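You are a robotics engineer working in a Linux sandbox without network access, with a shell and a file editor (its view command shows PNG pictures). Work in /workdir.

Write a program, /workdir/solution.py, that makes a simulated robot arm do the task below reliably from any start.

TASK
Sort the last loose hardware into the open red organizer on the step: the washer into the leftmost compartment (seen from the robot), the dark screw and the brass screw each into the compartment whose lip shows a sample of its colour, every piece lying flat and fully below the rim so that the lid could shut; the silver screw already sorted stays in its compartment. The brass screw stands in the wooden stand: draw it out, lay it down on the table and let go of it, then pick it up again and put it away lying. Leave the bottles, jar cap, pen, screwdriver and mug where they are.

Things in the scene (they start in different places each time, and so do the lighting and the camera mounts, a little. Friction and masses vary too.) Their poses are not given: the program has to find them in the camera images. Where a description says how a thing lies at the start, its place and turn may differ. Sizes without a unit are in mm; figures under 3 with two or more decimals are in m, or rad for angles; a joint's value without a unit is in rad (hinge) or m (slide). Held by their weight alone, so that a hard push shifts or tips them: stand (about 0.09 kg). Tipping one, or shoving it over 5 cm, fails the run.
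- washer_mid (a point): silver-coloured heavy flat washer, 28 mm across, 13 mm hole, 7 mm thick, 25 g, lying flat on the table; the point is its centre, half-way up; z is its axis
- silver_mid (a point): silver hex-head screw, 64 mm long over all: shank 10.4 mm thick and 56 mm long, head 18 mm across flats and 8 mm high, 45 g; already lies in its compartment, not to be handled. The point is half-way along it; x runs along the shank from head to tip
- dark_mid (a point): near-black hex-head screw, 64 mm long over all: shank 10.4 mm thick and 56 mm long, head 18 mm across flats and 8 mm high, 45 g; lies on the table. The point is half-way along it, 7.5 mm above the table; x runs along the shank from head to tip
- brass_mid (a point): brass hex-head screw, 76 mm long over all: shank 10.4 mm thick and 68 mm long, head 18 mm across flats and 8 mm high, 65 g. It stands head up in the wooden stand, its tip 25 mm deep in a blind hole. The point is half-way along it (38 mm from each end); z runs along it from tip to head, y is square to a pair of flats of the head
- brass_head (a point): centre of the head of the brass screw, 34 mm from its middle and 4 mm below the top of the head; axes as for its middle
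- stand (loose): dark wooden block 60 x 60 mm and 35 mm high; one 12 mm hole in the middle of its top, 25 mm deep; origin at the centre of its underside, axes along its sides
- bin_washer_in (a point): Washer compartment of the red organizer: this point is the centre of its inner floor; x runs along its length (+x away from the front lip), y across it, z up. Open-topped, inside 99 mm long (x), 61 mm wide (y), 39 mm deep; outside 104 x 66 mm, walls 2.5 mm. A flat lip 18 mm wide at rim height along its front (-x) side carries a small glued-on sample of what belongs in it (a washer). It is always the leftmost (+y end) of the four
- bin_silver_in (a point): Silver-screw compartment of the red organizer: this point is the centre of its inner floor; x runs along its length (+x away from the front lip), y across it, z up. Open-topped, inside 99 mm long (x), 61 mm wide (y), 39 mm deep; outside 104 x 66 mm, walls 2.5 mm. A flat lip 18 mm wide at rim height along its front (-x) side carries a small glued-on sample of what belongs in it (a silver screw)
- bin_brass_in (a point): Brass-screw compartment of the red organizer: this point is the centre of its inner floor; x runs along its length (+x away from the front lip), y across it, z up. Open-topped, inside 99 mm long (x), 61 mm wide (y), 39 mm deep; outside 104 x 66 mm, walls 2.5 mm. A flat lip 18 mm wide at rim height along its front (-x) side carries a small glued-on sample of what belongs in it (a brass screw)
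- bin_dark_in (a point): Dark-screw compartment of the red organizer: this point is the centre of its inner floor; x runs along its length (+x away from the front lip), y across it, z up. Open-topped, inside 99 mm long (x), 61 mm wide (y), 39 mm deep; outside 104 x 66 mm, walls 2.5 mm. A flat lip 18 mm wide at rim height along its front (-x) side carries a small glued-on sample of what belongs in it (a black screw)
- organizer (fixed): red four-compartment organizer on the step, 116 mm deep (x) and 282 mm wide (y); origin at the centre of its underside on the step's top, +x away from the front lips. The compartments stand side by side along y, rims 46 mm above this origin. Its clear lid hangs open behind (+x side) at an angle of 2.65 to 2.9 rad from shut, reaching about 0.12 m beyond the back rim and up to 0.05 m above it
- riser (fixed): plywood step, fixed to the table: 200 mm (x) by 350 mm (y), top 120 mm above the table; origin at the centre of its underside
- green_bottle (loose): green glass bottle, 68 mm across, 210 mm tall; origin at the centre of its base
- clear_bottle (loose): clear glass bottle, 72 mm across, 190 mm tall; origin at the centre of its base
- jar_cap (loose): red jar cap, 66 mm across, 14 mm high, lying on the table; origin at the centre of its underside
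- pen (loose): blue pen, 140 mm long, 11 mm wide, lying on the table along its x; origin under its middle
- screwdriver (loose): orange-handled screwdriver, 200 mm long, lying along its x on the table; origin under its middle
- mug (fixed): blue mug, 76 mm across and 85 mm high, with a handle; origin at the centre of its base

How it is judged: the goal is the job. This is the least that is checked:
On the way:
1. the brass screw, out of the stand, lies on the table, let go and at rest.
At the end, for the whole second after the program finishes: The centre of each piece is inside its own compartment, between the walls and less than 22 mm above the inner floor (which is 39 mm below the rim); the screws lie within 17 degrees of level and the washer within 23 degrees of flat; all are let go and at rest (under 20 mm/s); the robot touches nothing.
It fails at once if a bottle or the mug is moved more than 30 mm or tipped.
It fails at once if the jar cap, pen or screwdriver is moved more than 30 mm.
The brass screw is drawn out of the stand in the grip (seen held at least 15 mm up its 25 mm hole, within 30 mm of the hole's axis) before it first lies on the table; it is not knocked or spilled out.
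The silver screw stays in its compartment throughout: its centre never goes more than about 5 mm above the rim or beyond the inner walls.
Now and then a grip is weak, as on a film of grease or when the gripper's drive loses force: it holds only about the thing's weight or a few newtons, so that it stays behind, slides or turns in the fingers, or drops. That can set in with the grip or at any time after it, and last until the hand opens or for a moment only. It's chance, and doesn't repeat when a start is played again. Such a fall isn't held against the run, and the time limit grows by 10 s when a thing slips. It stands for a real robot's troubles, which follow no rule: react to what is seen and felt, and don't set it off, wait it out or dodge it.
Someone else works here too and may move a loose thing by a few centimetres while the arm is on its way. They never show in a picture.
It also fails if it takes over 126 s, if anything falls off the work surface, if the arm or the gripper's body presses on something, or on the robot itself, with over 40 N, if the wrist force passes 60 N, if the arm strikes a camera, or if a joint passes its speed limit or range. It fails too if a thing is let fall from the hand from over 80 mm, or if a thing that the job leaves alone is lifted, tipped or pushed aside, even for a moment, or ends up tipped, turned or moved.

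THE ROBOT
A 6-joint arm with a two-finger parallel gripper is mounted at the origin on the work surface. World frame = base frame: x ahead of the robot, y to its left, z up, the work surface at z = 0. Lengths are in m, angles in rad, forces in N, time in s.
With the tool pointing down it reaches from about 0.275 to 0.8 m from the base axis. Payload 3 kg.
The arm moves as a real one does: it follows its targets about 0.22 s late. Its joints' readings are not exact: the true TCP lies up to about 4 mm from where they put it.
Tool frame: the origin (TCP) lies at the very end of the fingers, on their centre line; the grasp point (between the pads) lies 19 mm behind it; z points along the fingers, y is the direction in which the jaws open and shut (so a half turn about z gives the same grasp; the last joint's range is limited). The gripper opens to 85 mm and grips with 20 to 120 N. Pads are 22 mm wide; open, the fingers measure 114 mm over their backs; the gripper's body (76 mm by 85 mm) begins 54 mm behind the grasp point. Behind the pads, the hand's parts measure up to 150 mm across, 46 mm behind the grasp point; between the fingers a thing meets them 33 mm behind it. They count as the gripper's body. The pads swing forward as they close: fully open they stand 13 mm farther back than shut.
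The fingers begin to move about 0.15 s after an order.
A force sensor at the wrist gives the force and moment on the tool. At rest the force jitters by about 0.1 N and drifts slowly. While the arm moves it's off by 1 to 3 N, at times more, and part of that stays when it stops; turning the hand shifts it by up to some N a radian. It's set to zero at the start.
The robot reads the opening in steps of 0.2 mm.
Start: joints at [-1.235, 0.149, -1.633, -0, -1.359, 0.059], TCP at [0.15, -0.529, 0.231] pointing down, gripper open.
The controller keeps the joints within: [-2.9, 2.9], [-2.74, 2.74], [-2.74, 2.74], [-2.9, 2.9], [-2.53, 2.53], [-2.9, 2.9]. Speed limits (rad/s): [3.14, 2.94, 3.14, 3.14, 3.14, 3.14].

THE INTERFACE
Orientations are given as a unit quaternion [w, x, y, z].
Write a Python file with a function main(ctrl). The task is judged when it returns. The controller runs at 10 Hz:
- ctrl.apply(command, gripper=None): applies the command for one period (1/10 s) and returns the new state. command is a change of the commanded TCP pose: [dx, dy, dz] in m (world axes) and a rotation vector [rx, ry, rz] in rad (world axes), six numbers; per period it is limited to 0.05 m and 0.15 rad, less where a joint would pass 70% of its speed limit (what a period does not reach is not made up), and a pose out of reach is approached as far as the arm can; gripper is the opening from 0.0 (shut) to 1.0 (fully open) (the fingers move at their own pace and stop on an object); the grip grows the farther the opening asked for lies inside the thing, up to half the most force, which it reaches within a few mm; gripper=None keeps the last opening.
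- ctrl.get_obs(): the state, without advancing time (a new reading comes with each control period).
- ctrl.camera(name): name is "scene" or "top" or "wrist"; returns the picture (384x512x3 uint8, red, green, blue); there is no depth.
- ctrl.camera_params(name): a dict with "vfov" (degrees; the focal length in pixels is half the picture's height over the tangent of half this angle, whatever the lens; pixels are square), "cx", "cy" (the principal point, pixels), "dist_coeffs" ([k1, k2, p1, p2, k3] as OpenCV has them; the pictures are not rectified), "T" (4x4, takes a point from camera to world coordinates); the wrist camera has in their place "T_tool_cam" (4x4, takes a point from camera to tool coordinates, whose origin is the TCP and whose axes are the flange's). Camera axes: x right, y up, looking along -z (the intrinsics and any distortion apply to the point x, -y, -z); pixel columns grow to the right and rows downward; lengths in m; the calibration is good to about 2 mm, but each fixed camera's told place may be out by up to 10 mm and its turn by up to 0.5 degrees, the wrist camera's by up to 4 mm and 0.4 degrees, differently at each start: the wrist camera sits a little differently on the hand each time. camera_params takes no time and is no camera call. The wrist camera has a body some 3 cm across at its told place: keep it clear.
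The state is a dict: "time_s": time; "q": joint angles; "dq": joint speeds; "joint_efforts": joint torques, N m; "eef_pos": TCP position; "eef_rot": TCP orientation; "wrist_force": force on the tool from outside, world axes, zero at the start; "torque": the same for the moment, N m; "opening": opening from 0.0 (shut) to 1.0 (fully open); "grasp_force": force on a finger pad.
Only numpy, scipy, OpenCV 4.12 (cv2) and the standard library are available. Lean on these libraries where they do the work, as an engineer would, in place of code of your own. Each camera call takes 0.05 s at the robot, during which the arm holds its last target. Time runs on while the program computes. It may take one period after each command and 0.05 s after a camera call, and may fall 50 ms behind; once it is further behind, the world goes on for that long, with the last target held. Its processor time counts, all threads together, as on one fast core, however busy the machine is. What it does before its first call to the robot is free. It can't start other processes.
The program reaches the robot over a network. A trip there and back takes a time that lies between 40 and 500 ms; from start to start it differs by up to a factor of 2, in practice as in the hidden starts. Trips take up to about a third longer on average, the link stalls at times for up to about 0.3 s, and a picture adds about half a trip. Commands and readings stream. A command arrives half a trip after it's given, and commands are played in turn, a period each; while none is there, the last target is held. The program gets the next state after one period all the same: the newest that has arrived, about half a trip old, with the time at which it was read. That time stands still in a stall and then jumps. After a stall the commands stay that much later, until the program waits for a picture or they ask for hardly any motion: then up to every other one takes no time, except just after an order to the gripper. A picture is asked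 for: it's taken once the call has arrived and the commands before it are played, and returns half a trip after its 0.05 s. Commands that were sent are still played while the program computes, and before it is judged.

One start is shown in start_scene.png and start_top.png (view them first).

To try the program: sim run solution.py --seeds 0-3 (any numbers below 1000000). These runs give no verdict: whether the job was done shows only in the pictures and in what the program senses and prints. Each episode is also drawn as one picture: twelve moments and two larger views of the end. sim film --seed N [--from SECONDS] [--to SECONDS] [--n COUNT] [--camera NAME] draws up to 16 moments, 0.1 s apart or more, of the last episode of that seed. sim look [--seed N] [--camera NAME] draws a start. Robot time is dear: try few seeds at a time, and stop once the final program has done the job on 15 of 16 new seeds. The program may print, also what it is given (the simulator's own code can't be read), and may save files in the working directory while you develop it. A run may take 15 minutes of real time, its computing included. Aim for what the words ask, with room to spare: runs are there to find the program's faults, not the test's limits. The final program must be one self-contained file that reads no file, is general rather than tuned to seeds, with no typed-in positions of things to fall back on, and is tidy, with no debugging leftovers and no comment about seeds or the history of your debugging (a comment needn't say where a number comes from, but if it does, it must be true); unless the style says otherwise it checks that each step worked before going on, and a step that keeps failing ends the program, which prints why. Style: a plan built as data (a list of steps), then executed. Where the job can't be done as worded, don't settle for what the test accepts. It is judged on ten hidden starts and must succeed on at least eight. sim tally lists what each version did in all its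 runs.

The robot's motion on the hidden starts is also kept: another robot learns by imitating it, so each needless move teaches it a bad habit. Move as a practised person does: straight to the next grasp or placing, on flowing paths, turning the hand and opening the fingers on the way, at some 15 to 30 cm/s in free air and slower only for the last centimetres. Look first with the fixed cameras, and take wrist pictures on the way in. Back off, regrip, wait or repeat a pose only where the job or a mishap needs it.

View /workdir/start_scene.png

View /workdir/start_top.png

```bash
cd /workdir; ls -la; sim --help; sim run --help; sim look --help; sim film --help; nproc; python3 -c "import cv2,scipy,numpy;print(cv2.__version__,scipy.__version__,numpy.__version__)"; pip list 2>/dev/null
```

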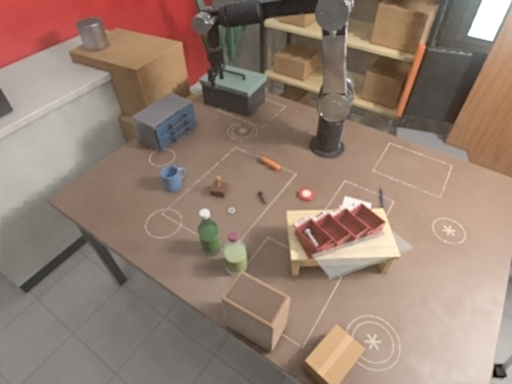

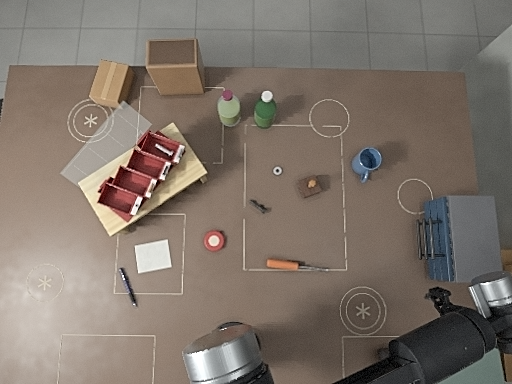

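```text
total 540
drwxr-xr-x  3 agent agent   4096 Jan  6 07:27 .
drwxr-xr-x 23 root  root    4096 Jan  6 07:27 ..
drwxr-xr-x  2 agent agent   4096 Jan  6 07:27 pics
-rw-r--r--  1 agent agent 254320 Jan  1  1970 start_scene.png
-rw-r--r--  1 agent agent 282084 Jan  1  1970 start_top.png
usage: sim [-h] {run,look,film,tally} ...

positional arguments:
  {run,look,film,tally}

options:
  -h, --help            show this help message and exit
usage: sim run [-h] [--seeds SEEDS] [--film] program

positional arguments:
  program

options:
  -h, --help     show this help message and exit
  --seeds SEEDS
  --film
usage: sim look [-h] [--seed SEED] [--camera CAMERA]

options:
  -h, --help       show this help message and exit
  --seed SEED
  --camera CAMERA
usage: sim film [-h] [--seed SEED] [--from START] [--to STOP] [--n N]
                [--camera CAMERA]

options:
  -h, --help       show this help message and exit
  --seed SEED
  --from START
  --to STOP
  --n N
  --camera CAMERA
4
4.12.0 1.16.1 2.3.5
```

```bash
cd /workdir; mkdir -p d; cat > grab.py <<'E'
import numpy as np, cv2, pickle, os, time
def main(ctrl):
    n=len([f for f in os.listdir('d') if f.endswith('.pkl')])
    o=ctrl.get_obs()
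    D={'obs':o}
    for c in ('scene','top','wrist'):
        D[c]=ctrl.camera(c); D[c+'_p']=ctrl.camera_params(c)
        print(c,ctrl.get_obs()['time_s'])
    if n==0: print(o, [D[c+'_p'] for c in ('scene','top','wrist')])
    pickle.dump(D,open('d/s%02d.pkl'%n,'wb'))
    print(n)
E
time sim run grab.py --seeds 0-7; ls d pics
```

```text
seed 0: ran (3.08 s)
  peaks (forces smoothed over 0.04 s; joint_speed as a share of its limit): {'wrist_N': 0.02, 'joint_speed': 0.0}
  printed:
    scene 0.3917
    top 0.9667
    wrist 1.6083
    {'time_s': 0.0, 'q': array([-1.23511622e+00,  1.49598930e-01, -1.63351294e+00,  8.54347480e-05,
           -1.35950010e+00,  5.88572740e-02]), 'dq': array([ 9.65002117e-04, -5.95808766e-04, -2.04567848e-03, -1.40256084e-03,
           -1.69859123e-03,  7.26694023e-05]), 'joint_efforts': array([ 2.01801158e-02, -2.53186286e+01,  2.01672600e+01, -7.16862095e-01,
           -6.80232662e-03,  1.19585258e-02]), 'eef_pos': array([ 0.15025682, -0.5288337 ,  0.230769  ]), 'eef_rot': array([-3.17508482e-04,  7.97898244e-01, -6.02791947e-01, -4.00857263e-04]), 'wrist_force': array([0., 0., 0.]), 'torque': array([-6.11647058e-05, -8.60606952e-04,  5.20590095e-04]), 'grasp_force': 0.0, 'opening': 0.9997189695550351} [{'vfov': 61.235167640460354, 'cx': 257.8845110932247, 'cy': 194.89766461630379, 'dist_coeffs': array([-0.04986687,  0.        ,  0.        ,  0.        ,  0.        ]), 'T': array([[-0.55748403, -0.61984629,  0.55226998,  1.21104816],
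           [ 0.8301186 , -0.4247827 ,  0.3611963 ,  0.40916737],
           [ 0.01070855,  0.65981075,  0.75135551,  1.03375253],
           [ 0.        ,  0.        ,  0.        ,  1.        ]])}, {'vfov': 55.766587538637815, 'cx': 254.02976564176484, 'cy': 183.25498605236913, 'dist_coeffs': array([-0.03502243,  0.        ,  0.        ,  0.        ,  0.        ]), 'T': array([[-0.02849981,  0.97822466, -0.20558276,  0.30819239],
           [-0.99959059, -0.02841183,  0.00338058, -0.05527557],
           [-0.00253401,  0.20559494,  0.97863389,  1.221834  ],
           [ 0.        ,  0.        ,  0.        ,  1.        ]])}, {'vfov': 60.372650541003566, 'cx': 254.5034284474228, 'cy': 187.6244670418793, 'dist_coeffs': array([0.00827529, 0.        , 0.        , 0.        , 0.        ]), 'T_tool_cam': array([[-3.48767502e-04,  9.65350575e-01,  2.60956213e-01,
             6.57444617e-02],
           [ 9.99999916e-01,  3.92902979e-04, -1.16960786e-04,
            -1.41743106e-02],
           [-2.15438635e-04,  2.60956150e-01, -9.65350631e-01,
            -1.42426902e-01],
           [ 0.00000000e+00,  0.00000000e+00,  0.00000000e+00,
             1.00000000e+00]])}]
    0
seed 1: ran (2.84 s)
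  peaks (forces smoothed over 0.04 s; joint_speed as a share of its limit): {'wrist_N': 0.02, 'joint_speed': 0.0}
  printed:
    scene 0.3333
    top 0.8667
    wrist 1.375
    {'time_s': 0.0, 'q': array([-1.23509640e+00,  1.49617094e-01, -1.63354058e+00,  6.57061680e-05,
           -1.35949451e+00,  5.89096988e-02]), 'dq': array([-0.00042632,  0.00038498, -0.00174893, -0.00064893,  0.00217302,
            0.0018282 ]), 'joint_efforts': array([  0.0266596 , -25.35781   ,  20.18204843,  -0.71242475,
             0.02621569,   0.02783149]), 'eef_pos': array([ 0.15025797, -0.52882264,  0.23074638]), 'eef_rot': array([-3.20622761e-04,  7.97889658e-01, -6.02803294e-01, -4.22944602e-04]), 'wrist_force': array([0., 0., 0.]), 'torque': array([0.00997492, 0.00664957, 0.00375866]), 'grasp_force': 0.0, 'opening': 0.9997189695550351} [{'vfov': 61.235167640460354, 'cx': 257.8845110932247, 'cy': 194.89766461630379, 'dist_coeffs': array([-0.04986687,  0.        ,  0.        ,  0.        ,  0.        ]), 'T': array([[-0.53215707, -0.63069065,  0.56483463,  1.21557204],
           [ 0.84661405, -0.40216778,  0.34857671,  0.388922  ],
           [ 0.00731422,  0.66369449,  0.74796799,  0.99154712],
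           [ 0.        ,  0.        ,  0.        ,  1.        ]])}, {'vfov': 55.766587538637815, 'cx': 254.02976564176484, 'cy': 183.25498605236913, 'dist_coeffs': array([-0.03502243,  0.        ,  0.        ,  0.        ,  0.        ]), 'T': array([[-0.04006565,  0.9760653 , -0.21375517,  0.28573926],
           [-0.99912286, -0.04174215, -0.00333352, -0.04319308],
           [-0.01217633,  0.21343412,  0.97688158,  1.23971742],
           [ 0.        ,  0.        ,  0.        ,  1.        ]])}, {'vfov': 60.372650541003566, 'cx': 254.5034284474228, 'cy': 187.6244670418793, 'dist_coeffs': array([0.00827529, 0.        , 0.        , 0.        , 0.        ]), 'T_tool_cam': array([[-3.48767502e-04,  9.65350575e-01,  2.60956213e-01,
             6.57445495e-02],
           [ 9.99999916e-01,  3.92902979e-04, -1.16960786e-04,
            -1.41750251e-02],
           [-2.15438635e-04,  2.60956150e-01, -9.65350631e-01,
            -1.42427920e-01],
           [ 0.00000000e+00,  0.00000000e+00,  0.00000000e+00,
             1.00000000e+00]])}]
    0
seed 2: ran (2.63 s)
  peaks (forces smoothed over 0.04 s; joint_speed as a share of its limit): {'wrist_N': 0.02, 'joint_speed': 0.0}
  printed:
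    scene 0.325
    top 0.7583
    wrist 1.15
    {'time_s': 0.0, 'q': array([-1.23506972e+00,  1.49617772e-01, -1.63352783e+00,  8.35864846e-05,
           -1.35951607e+00,  5.89255997e-02]), 'dq': array([-0.00067722, -0.00087119,  0.0012486 ,  0.00016072,  0.00119813,
           -0.00140674]), 'joint_efforts': array([ 2.02874552e-02, -2.53841482e+01,  2.01660923e+01, -7.17457753e-01,
           -4.09110448e-03, -2.15165540e-02]), 'eef_pos': array([ 0.15027678, -0.52881521,  0.23075141]), 'eef_rot': array([-3.30519542e-04,  7.97891771e-01, -6.02800493e-01, -4.22052403e-04]), 'wrist_force': array([0., 0., 0.]), 'torque': array([-0.00015313,  0.00144914,  0.00109279]), 'grasp_force': 0.0, 'opening': 0.9997189695550351} [{'vfov': 61.235167640460354, 'cx': 257.8845110932247, 'cy': 194.89766461630379, 'dist_coeffs': array([-0.04986687,  0.        ,  0.        ,  0.        ,  0.        ]), 'T': array([[-0.5522712 , -0.62581565,  0.55077335,  1.22907469],
           [ 0.83356219, -0.40417787,  0.37658242,  0.41854721],
           [-0.01306078,  0.66707947,  0.74487207,  1.01555592],
           [ 0.        ,  0.        ,  0.        ,  1.        ]])}, {'vfov': 55.766587538637815, 'cx': 254.02976564176484, 'cy': 183.25498605236913, 'dist_coeffs': array([-0.03502243,  0.        ,  0.        ,  0.        ,  0.        ]), 'T': array([[-1.06114616e-01,  9.71740026e-01, -2.10857795e-01,
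             3.00675226e-01],
           [-9.94353145e-01, -1.03439111e-01,  2.37101845e-02,
            -2.81507002e-02],
           [ 1.22919243e-03,  2.12183108e-01,  9.77229153e-01,
             1.24949582e+00],
           [ 0.00000000e+00,  0.00000000e+00,  0.00000000e+00,
             1.00000000e+00]])}, {'vfov': 60.372650541003566, 'cx': 254.5034284474228, 'cy': 187.6244670418793, 'dist_coeffs': array([0.00827529, 0.        , 0.        , 0.        , 0.        ]), 'T_tool_cam': array([[-3.48767502e-04,  9.65350575e-01,  2.60956213e-01,
             6.57428200e-02],
           [ 9.99999916e-01,  3.92902979e-04, -1.16960786e-04,
            -1.41739752e-02],
           [-2.15438635e-04,  2.60956150e-01, -9.65350631e-01,
            -1.42430007e-01],
           [ 0.00000000e+00,  0.00000000e+00,  0.00000000e+00,
             1.00000000e+00]])}]
    0
seed 3: ran (2.73 s)
  peaks (forces smoothed over 0.04 s; joint_speed as a share of its limit): {'wrist_N': 0.02, 'joint_speed': 0.0}
  printed:
    scene 0.3167
    top 0.8417
    wrist 1.3083
    {'time_s': 0.0, 'q': array([-1.23508895e+00,  1.49614206e-01, -1.63354763e+00,  8.13340884e-05,
           -1.35946783e+00,  5.88992554e-02]), 'dq': array([-0.00100856,  0.00103557,  0.00018934,  0.00056123, -0.00041844,
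           -0.00093426]), 'joint_efforts': array([-4.72072286e-03, -2.54283989e+01,  2.01593609e+01, -6.83935852e-01,
            1.00087289e-02, -4.27820746e-03]), 'eef_pos': array([ 0.15026832, -0.5288251 ,  0.23074371]), 'eef_rot': array([-3.20733857e-04,  7.97894066e-01, -6.02797469e-01, -4.09339988e-04]), 'wrist_force': array([0., 0., 0.]), 'torque': array([-0.0078527 ,  0.00122995,  0.00598631]), 'grasp_force': 0.0, 'opening': 0.9997189695550351} [{'vfov': 61.235167640460354, 'cx': 257.8845110932247, 'cy': 194.89766461630379, 'dist_coeffs': array([-0.04986687,  0.        ,  0.        ,  0.        ,  0.        ]), 'T': array([[-0.55046672, -0.62669333,  0.55158124,  1.22960006],
           [ 0.83482386, -0.40730074,  0.37037174,  0.40400985],
           [-0.00745005,  0.6643505 ,  0.74738405,  1.01712037],
           [ 0.        ,  0.        ,  0.        ,  1.        ]])}, {'vfov': 55.766587538637815, 'cx': 254.02976564176484, 'cy': 183.25498605236913, 'dist_coeffs': array([-0.03502243,  0.        ,  0.        ,  0.        ,  0.        ]), 'T': array([[ 0.02320509,  0.98351172, -0.17934943,  0.31323951],
           [-0.99972314,  0.02212949, -0.00799588, -0.04469993],
           [-0.00389513,  0.17948532,  0.98375294,  1.24956232],
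           [ 0.        ,  0.        ,  0.        ,  1.        ]])}, {'vfov': 60.372650541003566, 'cx': 254.5034284474228, 'cy': 187.6244670418793, 'dist_coeffs': array([0.00827529, 0.        , 0.        , 0.        , 0.        ]), 'T_tool_cam': array([[-3.48767502e-04,  9.65350575e-01,  2.60956213e-01,
             6.57440642e-02],
           [ 9.99999916e-01,  3.92902979e-04, -1.16960786e-04,
            -1.41740924e-02],
           [-2.15438635e-04,  2.60956150e-01, -9.65350631e-01,
            -1.42427415e-01],
           [ 0.00000000e+00,  0.00000000e+00,  0.00000000e+00,
             1.00000000e+00]])}]
    0
seed 4: ran (2.53 s)
  peaks (forces smoothed over 0.04 s; joint_speed as a share of its limit): {'wrist_N': 0.02, 'joint_speed': 0.0}
  printed:
    scene 0.325
    top 0.725
    wrist 1.1167
    1
seed 5: ran (3.03 s)
  peaks (forces smoothed over 0.04 s; joint_speed as a share of its limit): {'wrist_N': 0.02, 'joint_speed': 0.0}
  printed:
    scene 0.4917
    top 1.0333
    wrist 1.575
    1
seed 6: ran (2.37 s)
  peaks (forces smoothed over 0.04 s; joint_speed as a share of its limit): {'wrist_N': 0.02, 'joint_speed': 0.0}
  printed:
    scene 0.2667
    top 0.6083
    wrist 0.95
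    1
seed 7: ran (2.51 s)
  peaks (forces smoothed over 0.04 s; joint_speed as a share of its limit): {'wrist_N': 0.02, 'joint_speed': 0.0}
  printed:
    scene 0.2917
    top 0.725
    wrist 1.1
    1
8 run
d:
s00.pkl
s01.pkl

pics:

real	0m27.043s
user	0m0.039s
sys	0m0.012s
```

```bash
cd /workdir; rm d/*; cat > grab.py <<'E'
import numpy as np, cv2, pickle, os, time
def main(ctrl):
    o=ctrl.get_obs()
    D={'obs':o}
    for c in ('scene','top','wrist'):
        D[c+'_p']=ctrl.camera_params(c)
        if c!='wrist': D[c]=ctrl.camera(c); 
    n='%05d'%(int(D['top_p']['T'][0,3]*1e6)%100000)
    pickle.dump(D,open('d/s%s.pkl'%n,'wb'))
    print(n)
E
sim run grab.py --seeds 0-15 | grep -E "^seed|^    [0-9]" | paste - - ; ls d pics; sim look --seed 1; sim look --seed 1 --camera wrist; sim tally
```

```text
seed 0: ran (2.47 s)	    08192
seed 1: ran (2.33 s)	    85739
seed 2: ran (2.2 s)	    00675
seed 3: ran (2.28 s)	    13239
seed 4: ran (2.14 s)	    87615
seed 5: ran (2.49 s)	    97769
seed 6: ran (2.01 s)	    23167
seed 7: ran (2.13 s)	    81529
seed 8: ran (2.09 s)	    19680
seed 9: ran (2.0 s)	    00714
seed 10: ran (1.97 s)	    24926
seed 11: ran (2.22 s)	    92596
seed 12: ran (1.96 s)	    05296
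seed 13: ran (2.53 s)	    22045
seed 14: ran (2.41 s)	    18384
seed 15: ran (2.25 s)	    97429
d:
s00675.pkl
s00714.pkl
s05296.pkl
s08192.pkl
s13239.pkl
s18384.pkl
s19680.pkl
s22045.pkl
s23167.pkl
s24926.pkl
s81529.pkl
s85739.pkl
s87615.pkl
s92596.pkl
s97429.pkl
s97769.pkl

pics:
picture: /workdir/pics/look_1.png
picture: /workdir/pics/look_2.png
version 1, grab.py: 8 runs, on seeds 0-7; peak wrist force 0 N, highest fall 0 mm, largest shift of a thing to be left alone 0 mm
version 2, grab.py: 16 runs, on seeds 0-15; peak wrist force 0 N, highest fall 0 mm, largest shift of a thing to be left alone 0 mm
The program as it stands hasn't run.
```

```bash
cd /workdir; i=0; for n in 08192 85739 00675 13239 87615 97769 23167 81529 19680 00714 24926 92596 05296 22045 18384 97429; do mv d/s$n.pkl d/seed$i.pkl; i=$((i+1)); done
cat > v.py <<'E'
import pickle,cv2,numpy as np
D=[pickle.load(open(f'd/seed{i}.pkl','rb')) for i in range(16)]
for c in('top','scene'):
  for k in range(2):
    ims=[D[i][c] for i in range(k*8,k*8+8)]+[np.zeros((384,512,3),np.uint8)]
    cv2.imwrite(f'pics/{c}{k}.png',np.vstack([np.hstack(ims[r*3:r*3+3]) for r in range(3)])[...,::-1])
E
python3 v.py
```

View /workdir/pics/top0.png

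View /workdir/pics/top1.png

View /workdir/pics/scene0.png

View /workdir/pics/look_2.png

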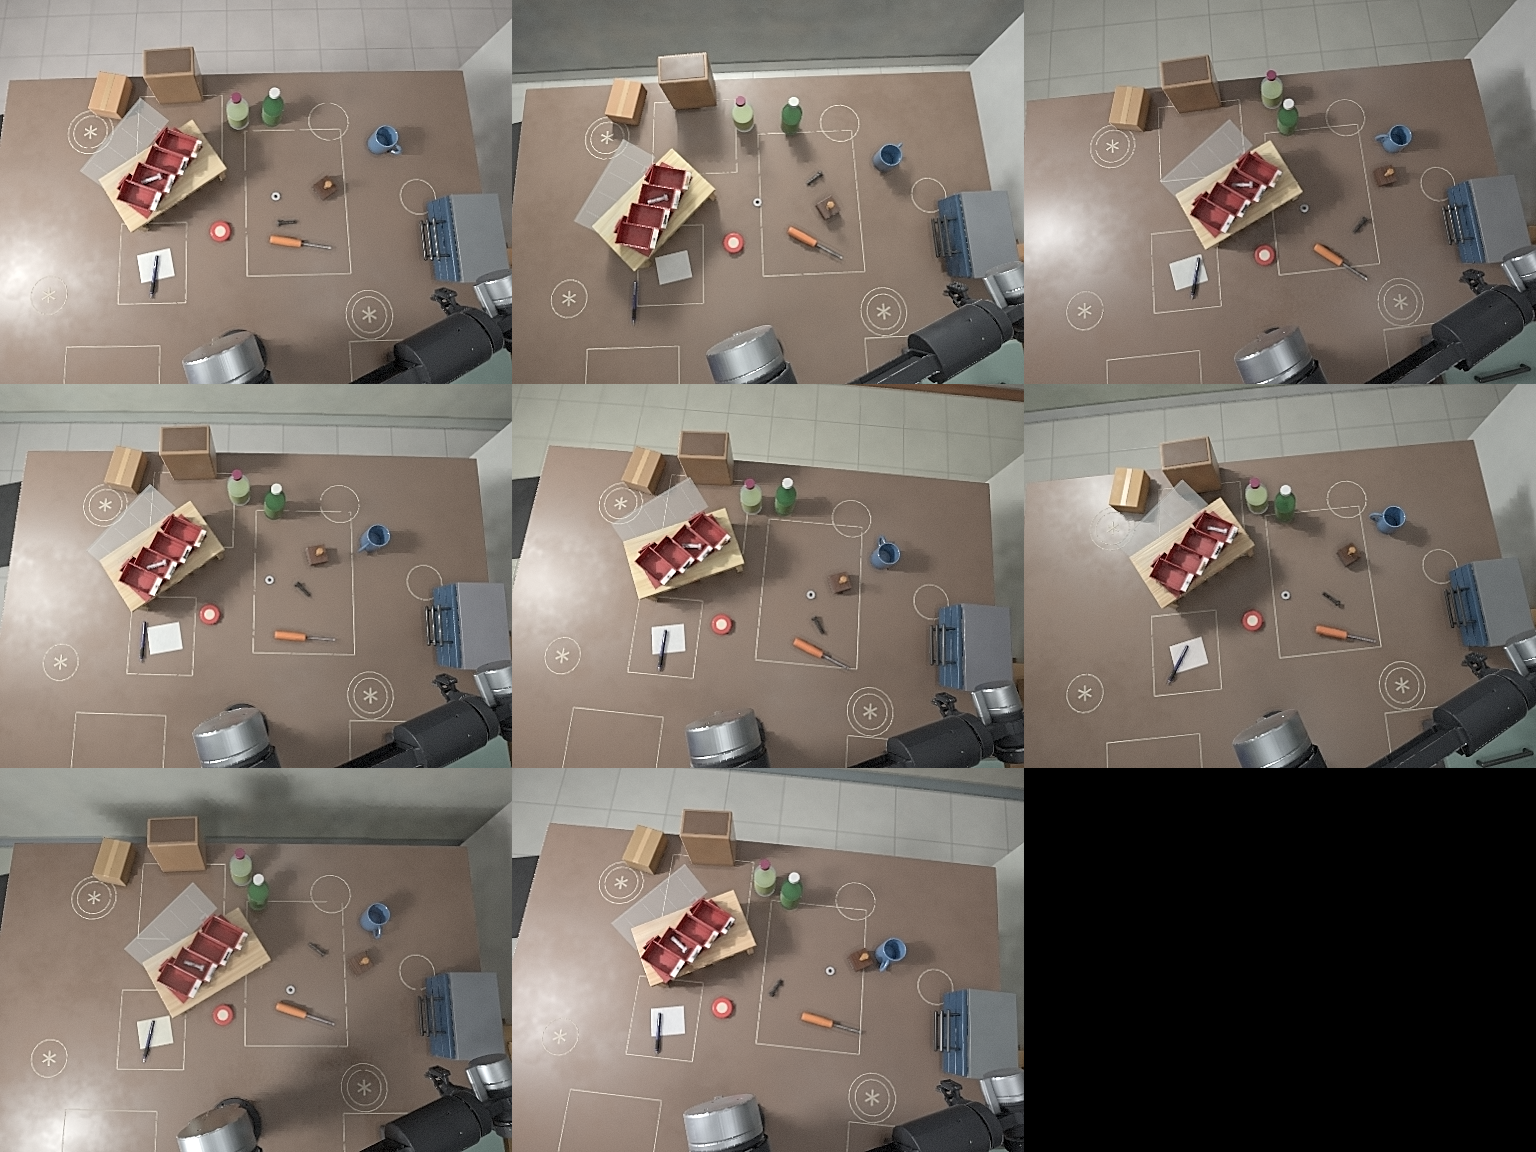

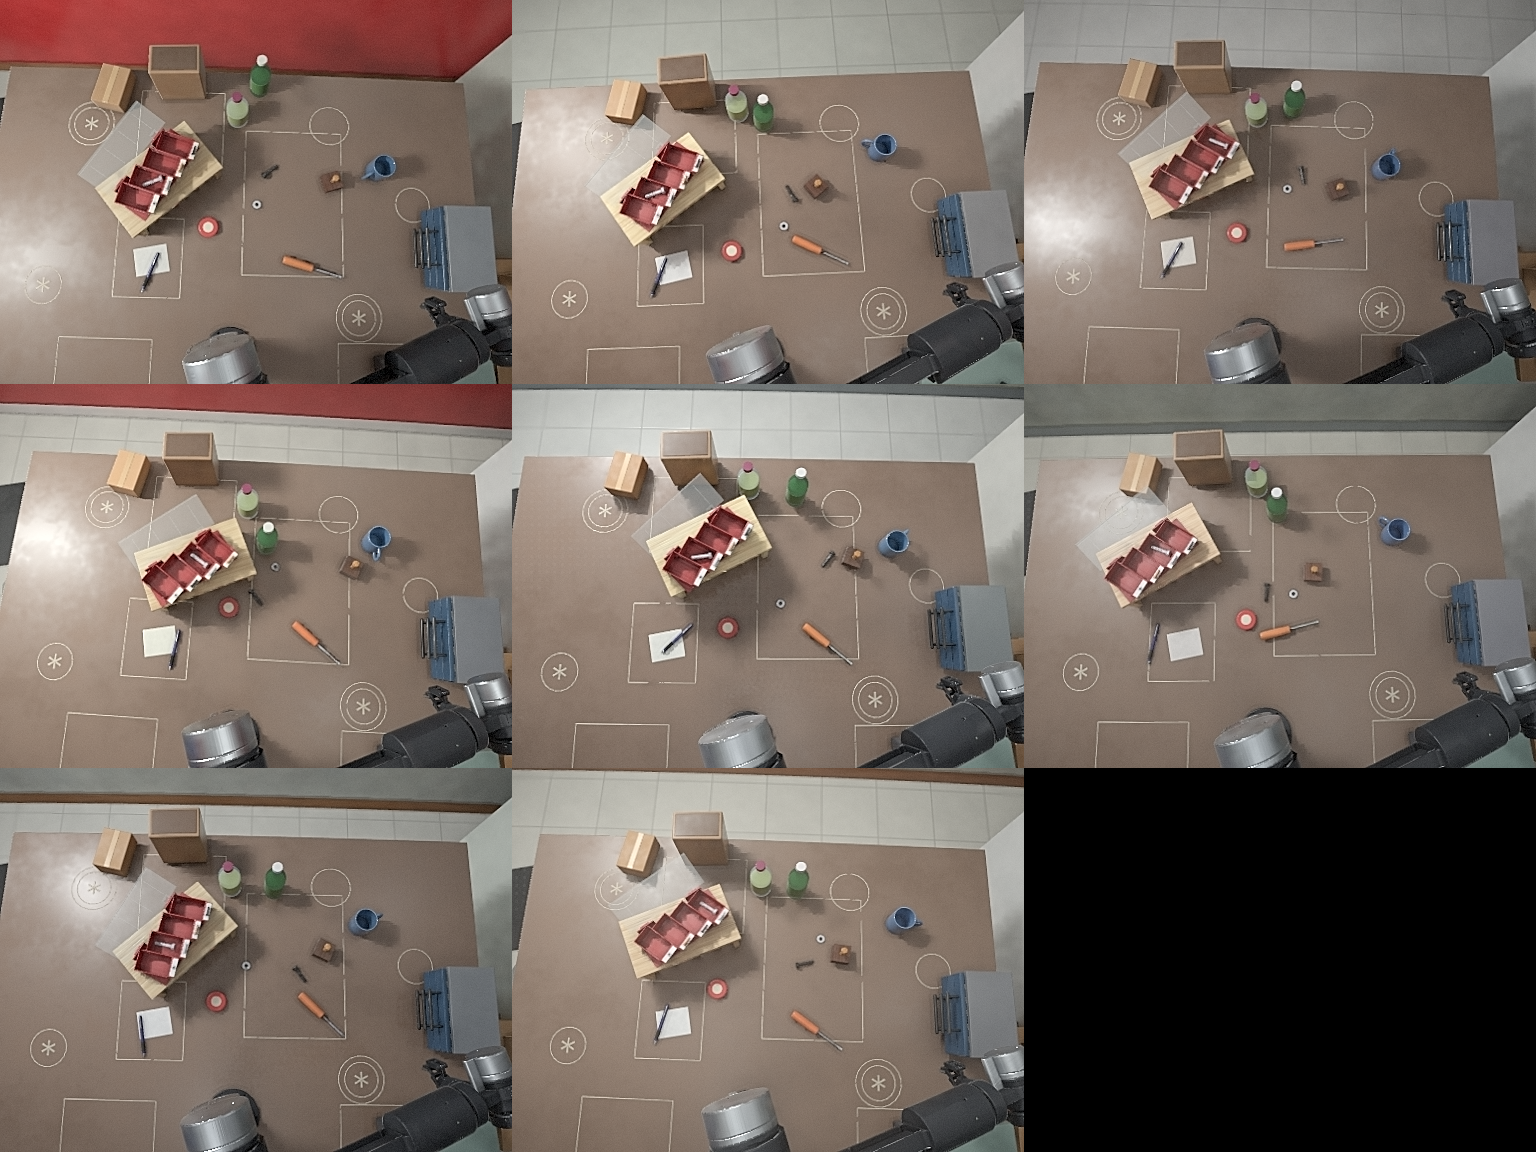

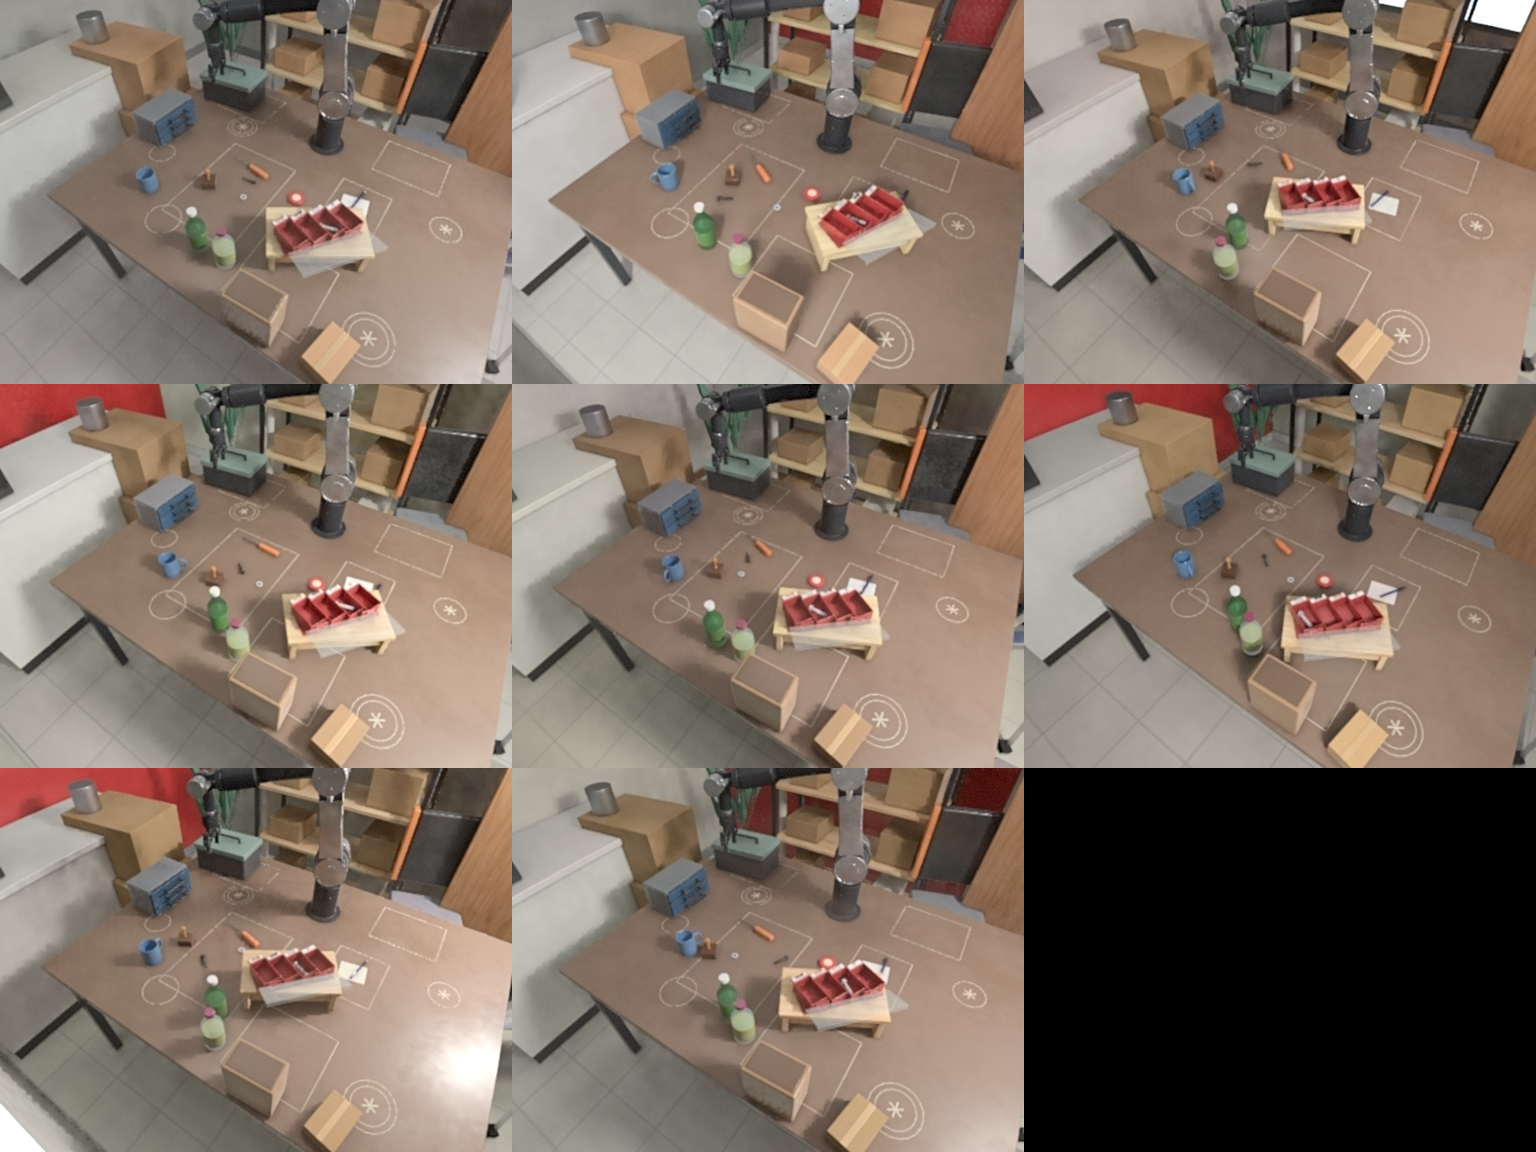

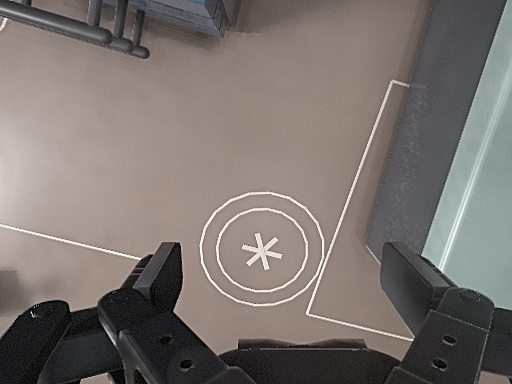

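```bash
cd /workdir; cat > cam.py <<'E'
import pickle,cv2,numpy as np
def proj(p,T,P):
    P=np.asarray(P,float); c=(P-T[:3,3])@T[:3,:3]
    x=c[...,0]/-c[...,2]; y=c[...,1]/c[...,2]
    f=192/np.tan(np.radians(p['vfov'])/2); r=1+p['dist_coeffs'][0]*(x*x+y*y)
    return np.stack([p['cx']+f*x*r,p['cy']+f*y*r],-1)
def ortho(im,p,T,z,x0,x1,y0,y1,res):
    X,Y=np.meshgrid(np.arange(x1,x0,-res),np.arange(y1,y0,-res),indexing='ij')
    uv=proj(p,T,np.stack([X,Y,X*0+z],-1)).astype(np.float32)
    return cv2.remap(im,uv[...,0],uv[...,1],cv2.INTER_CUBIC)
E
cat > v.py <<'E'
from cam import *
D=[pickle.load(open(f'd/seed{i}.pkl','rb')) for i in range(16)]
def g(im,x1,y1,res):
    im=im.copy()
    for x in np.arange(0,1,.1): cv2.putText(im,'%.1f'%x,(0,int((x1-x)/res)+4),0,.4,(255,255,0))
    for y in np.arange(-.5,.6,.1): cv2.putText(im,'%.1f'%y,(int((y1-y)/res)-12,12),0,.4,(255,255,0))
    return im
ims=[g(ortho(d['top'],d['top_p'],d['top_p']['T'],0,.2,.8,-.5,.3,.0016),.8,.3,.0016) for d in D]
cv2.imwrite('pics/a.png',np.vstack([np.hstack(ims[r*4:r*4+4]) for r in range(4)])[...,::-1])
ims=[g(ortho(d['top'],d['top_p'],d['top_p']['T'],.166,.3,.7,0,.45,.001),.7,.45,.001) for d in D]
cv2.imwrite('pics/b.png',np.vstack([np.hstack(ims[r*4:r*4+4]) for r in range(4)])[...,::-1])
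E
python3 v.py
```

View /workdir/pics/a.png

View /workdir/pics/b.png

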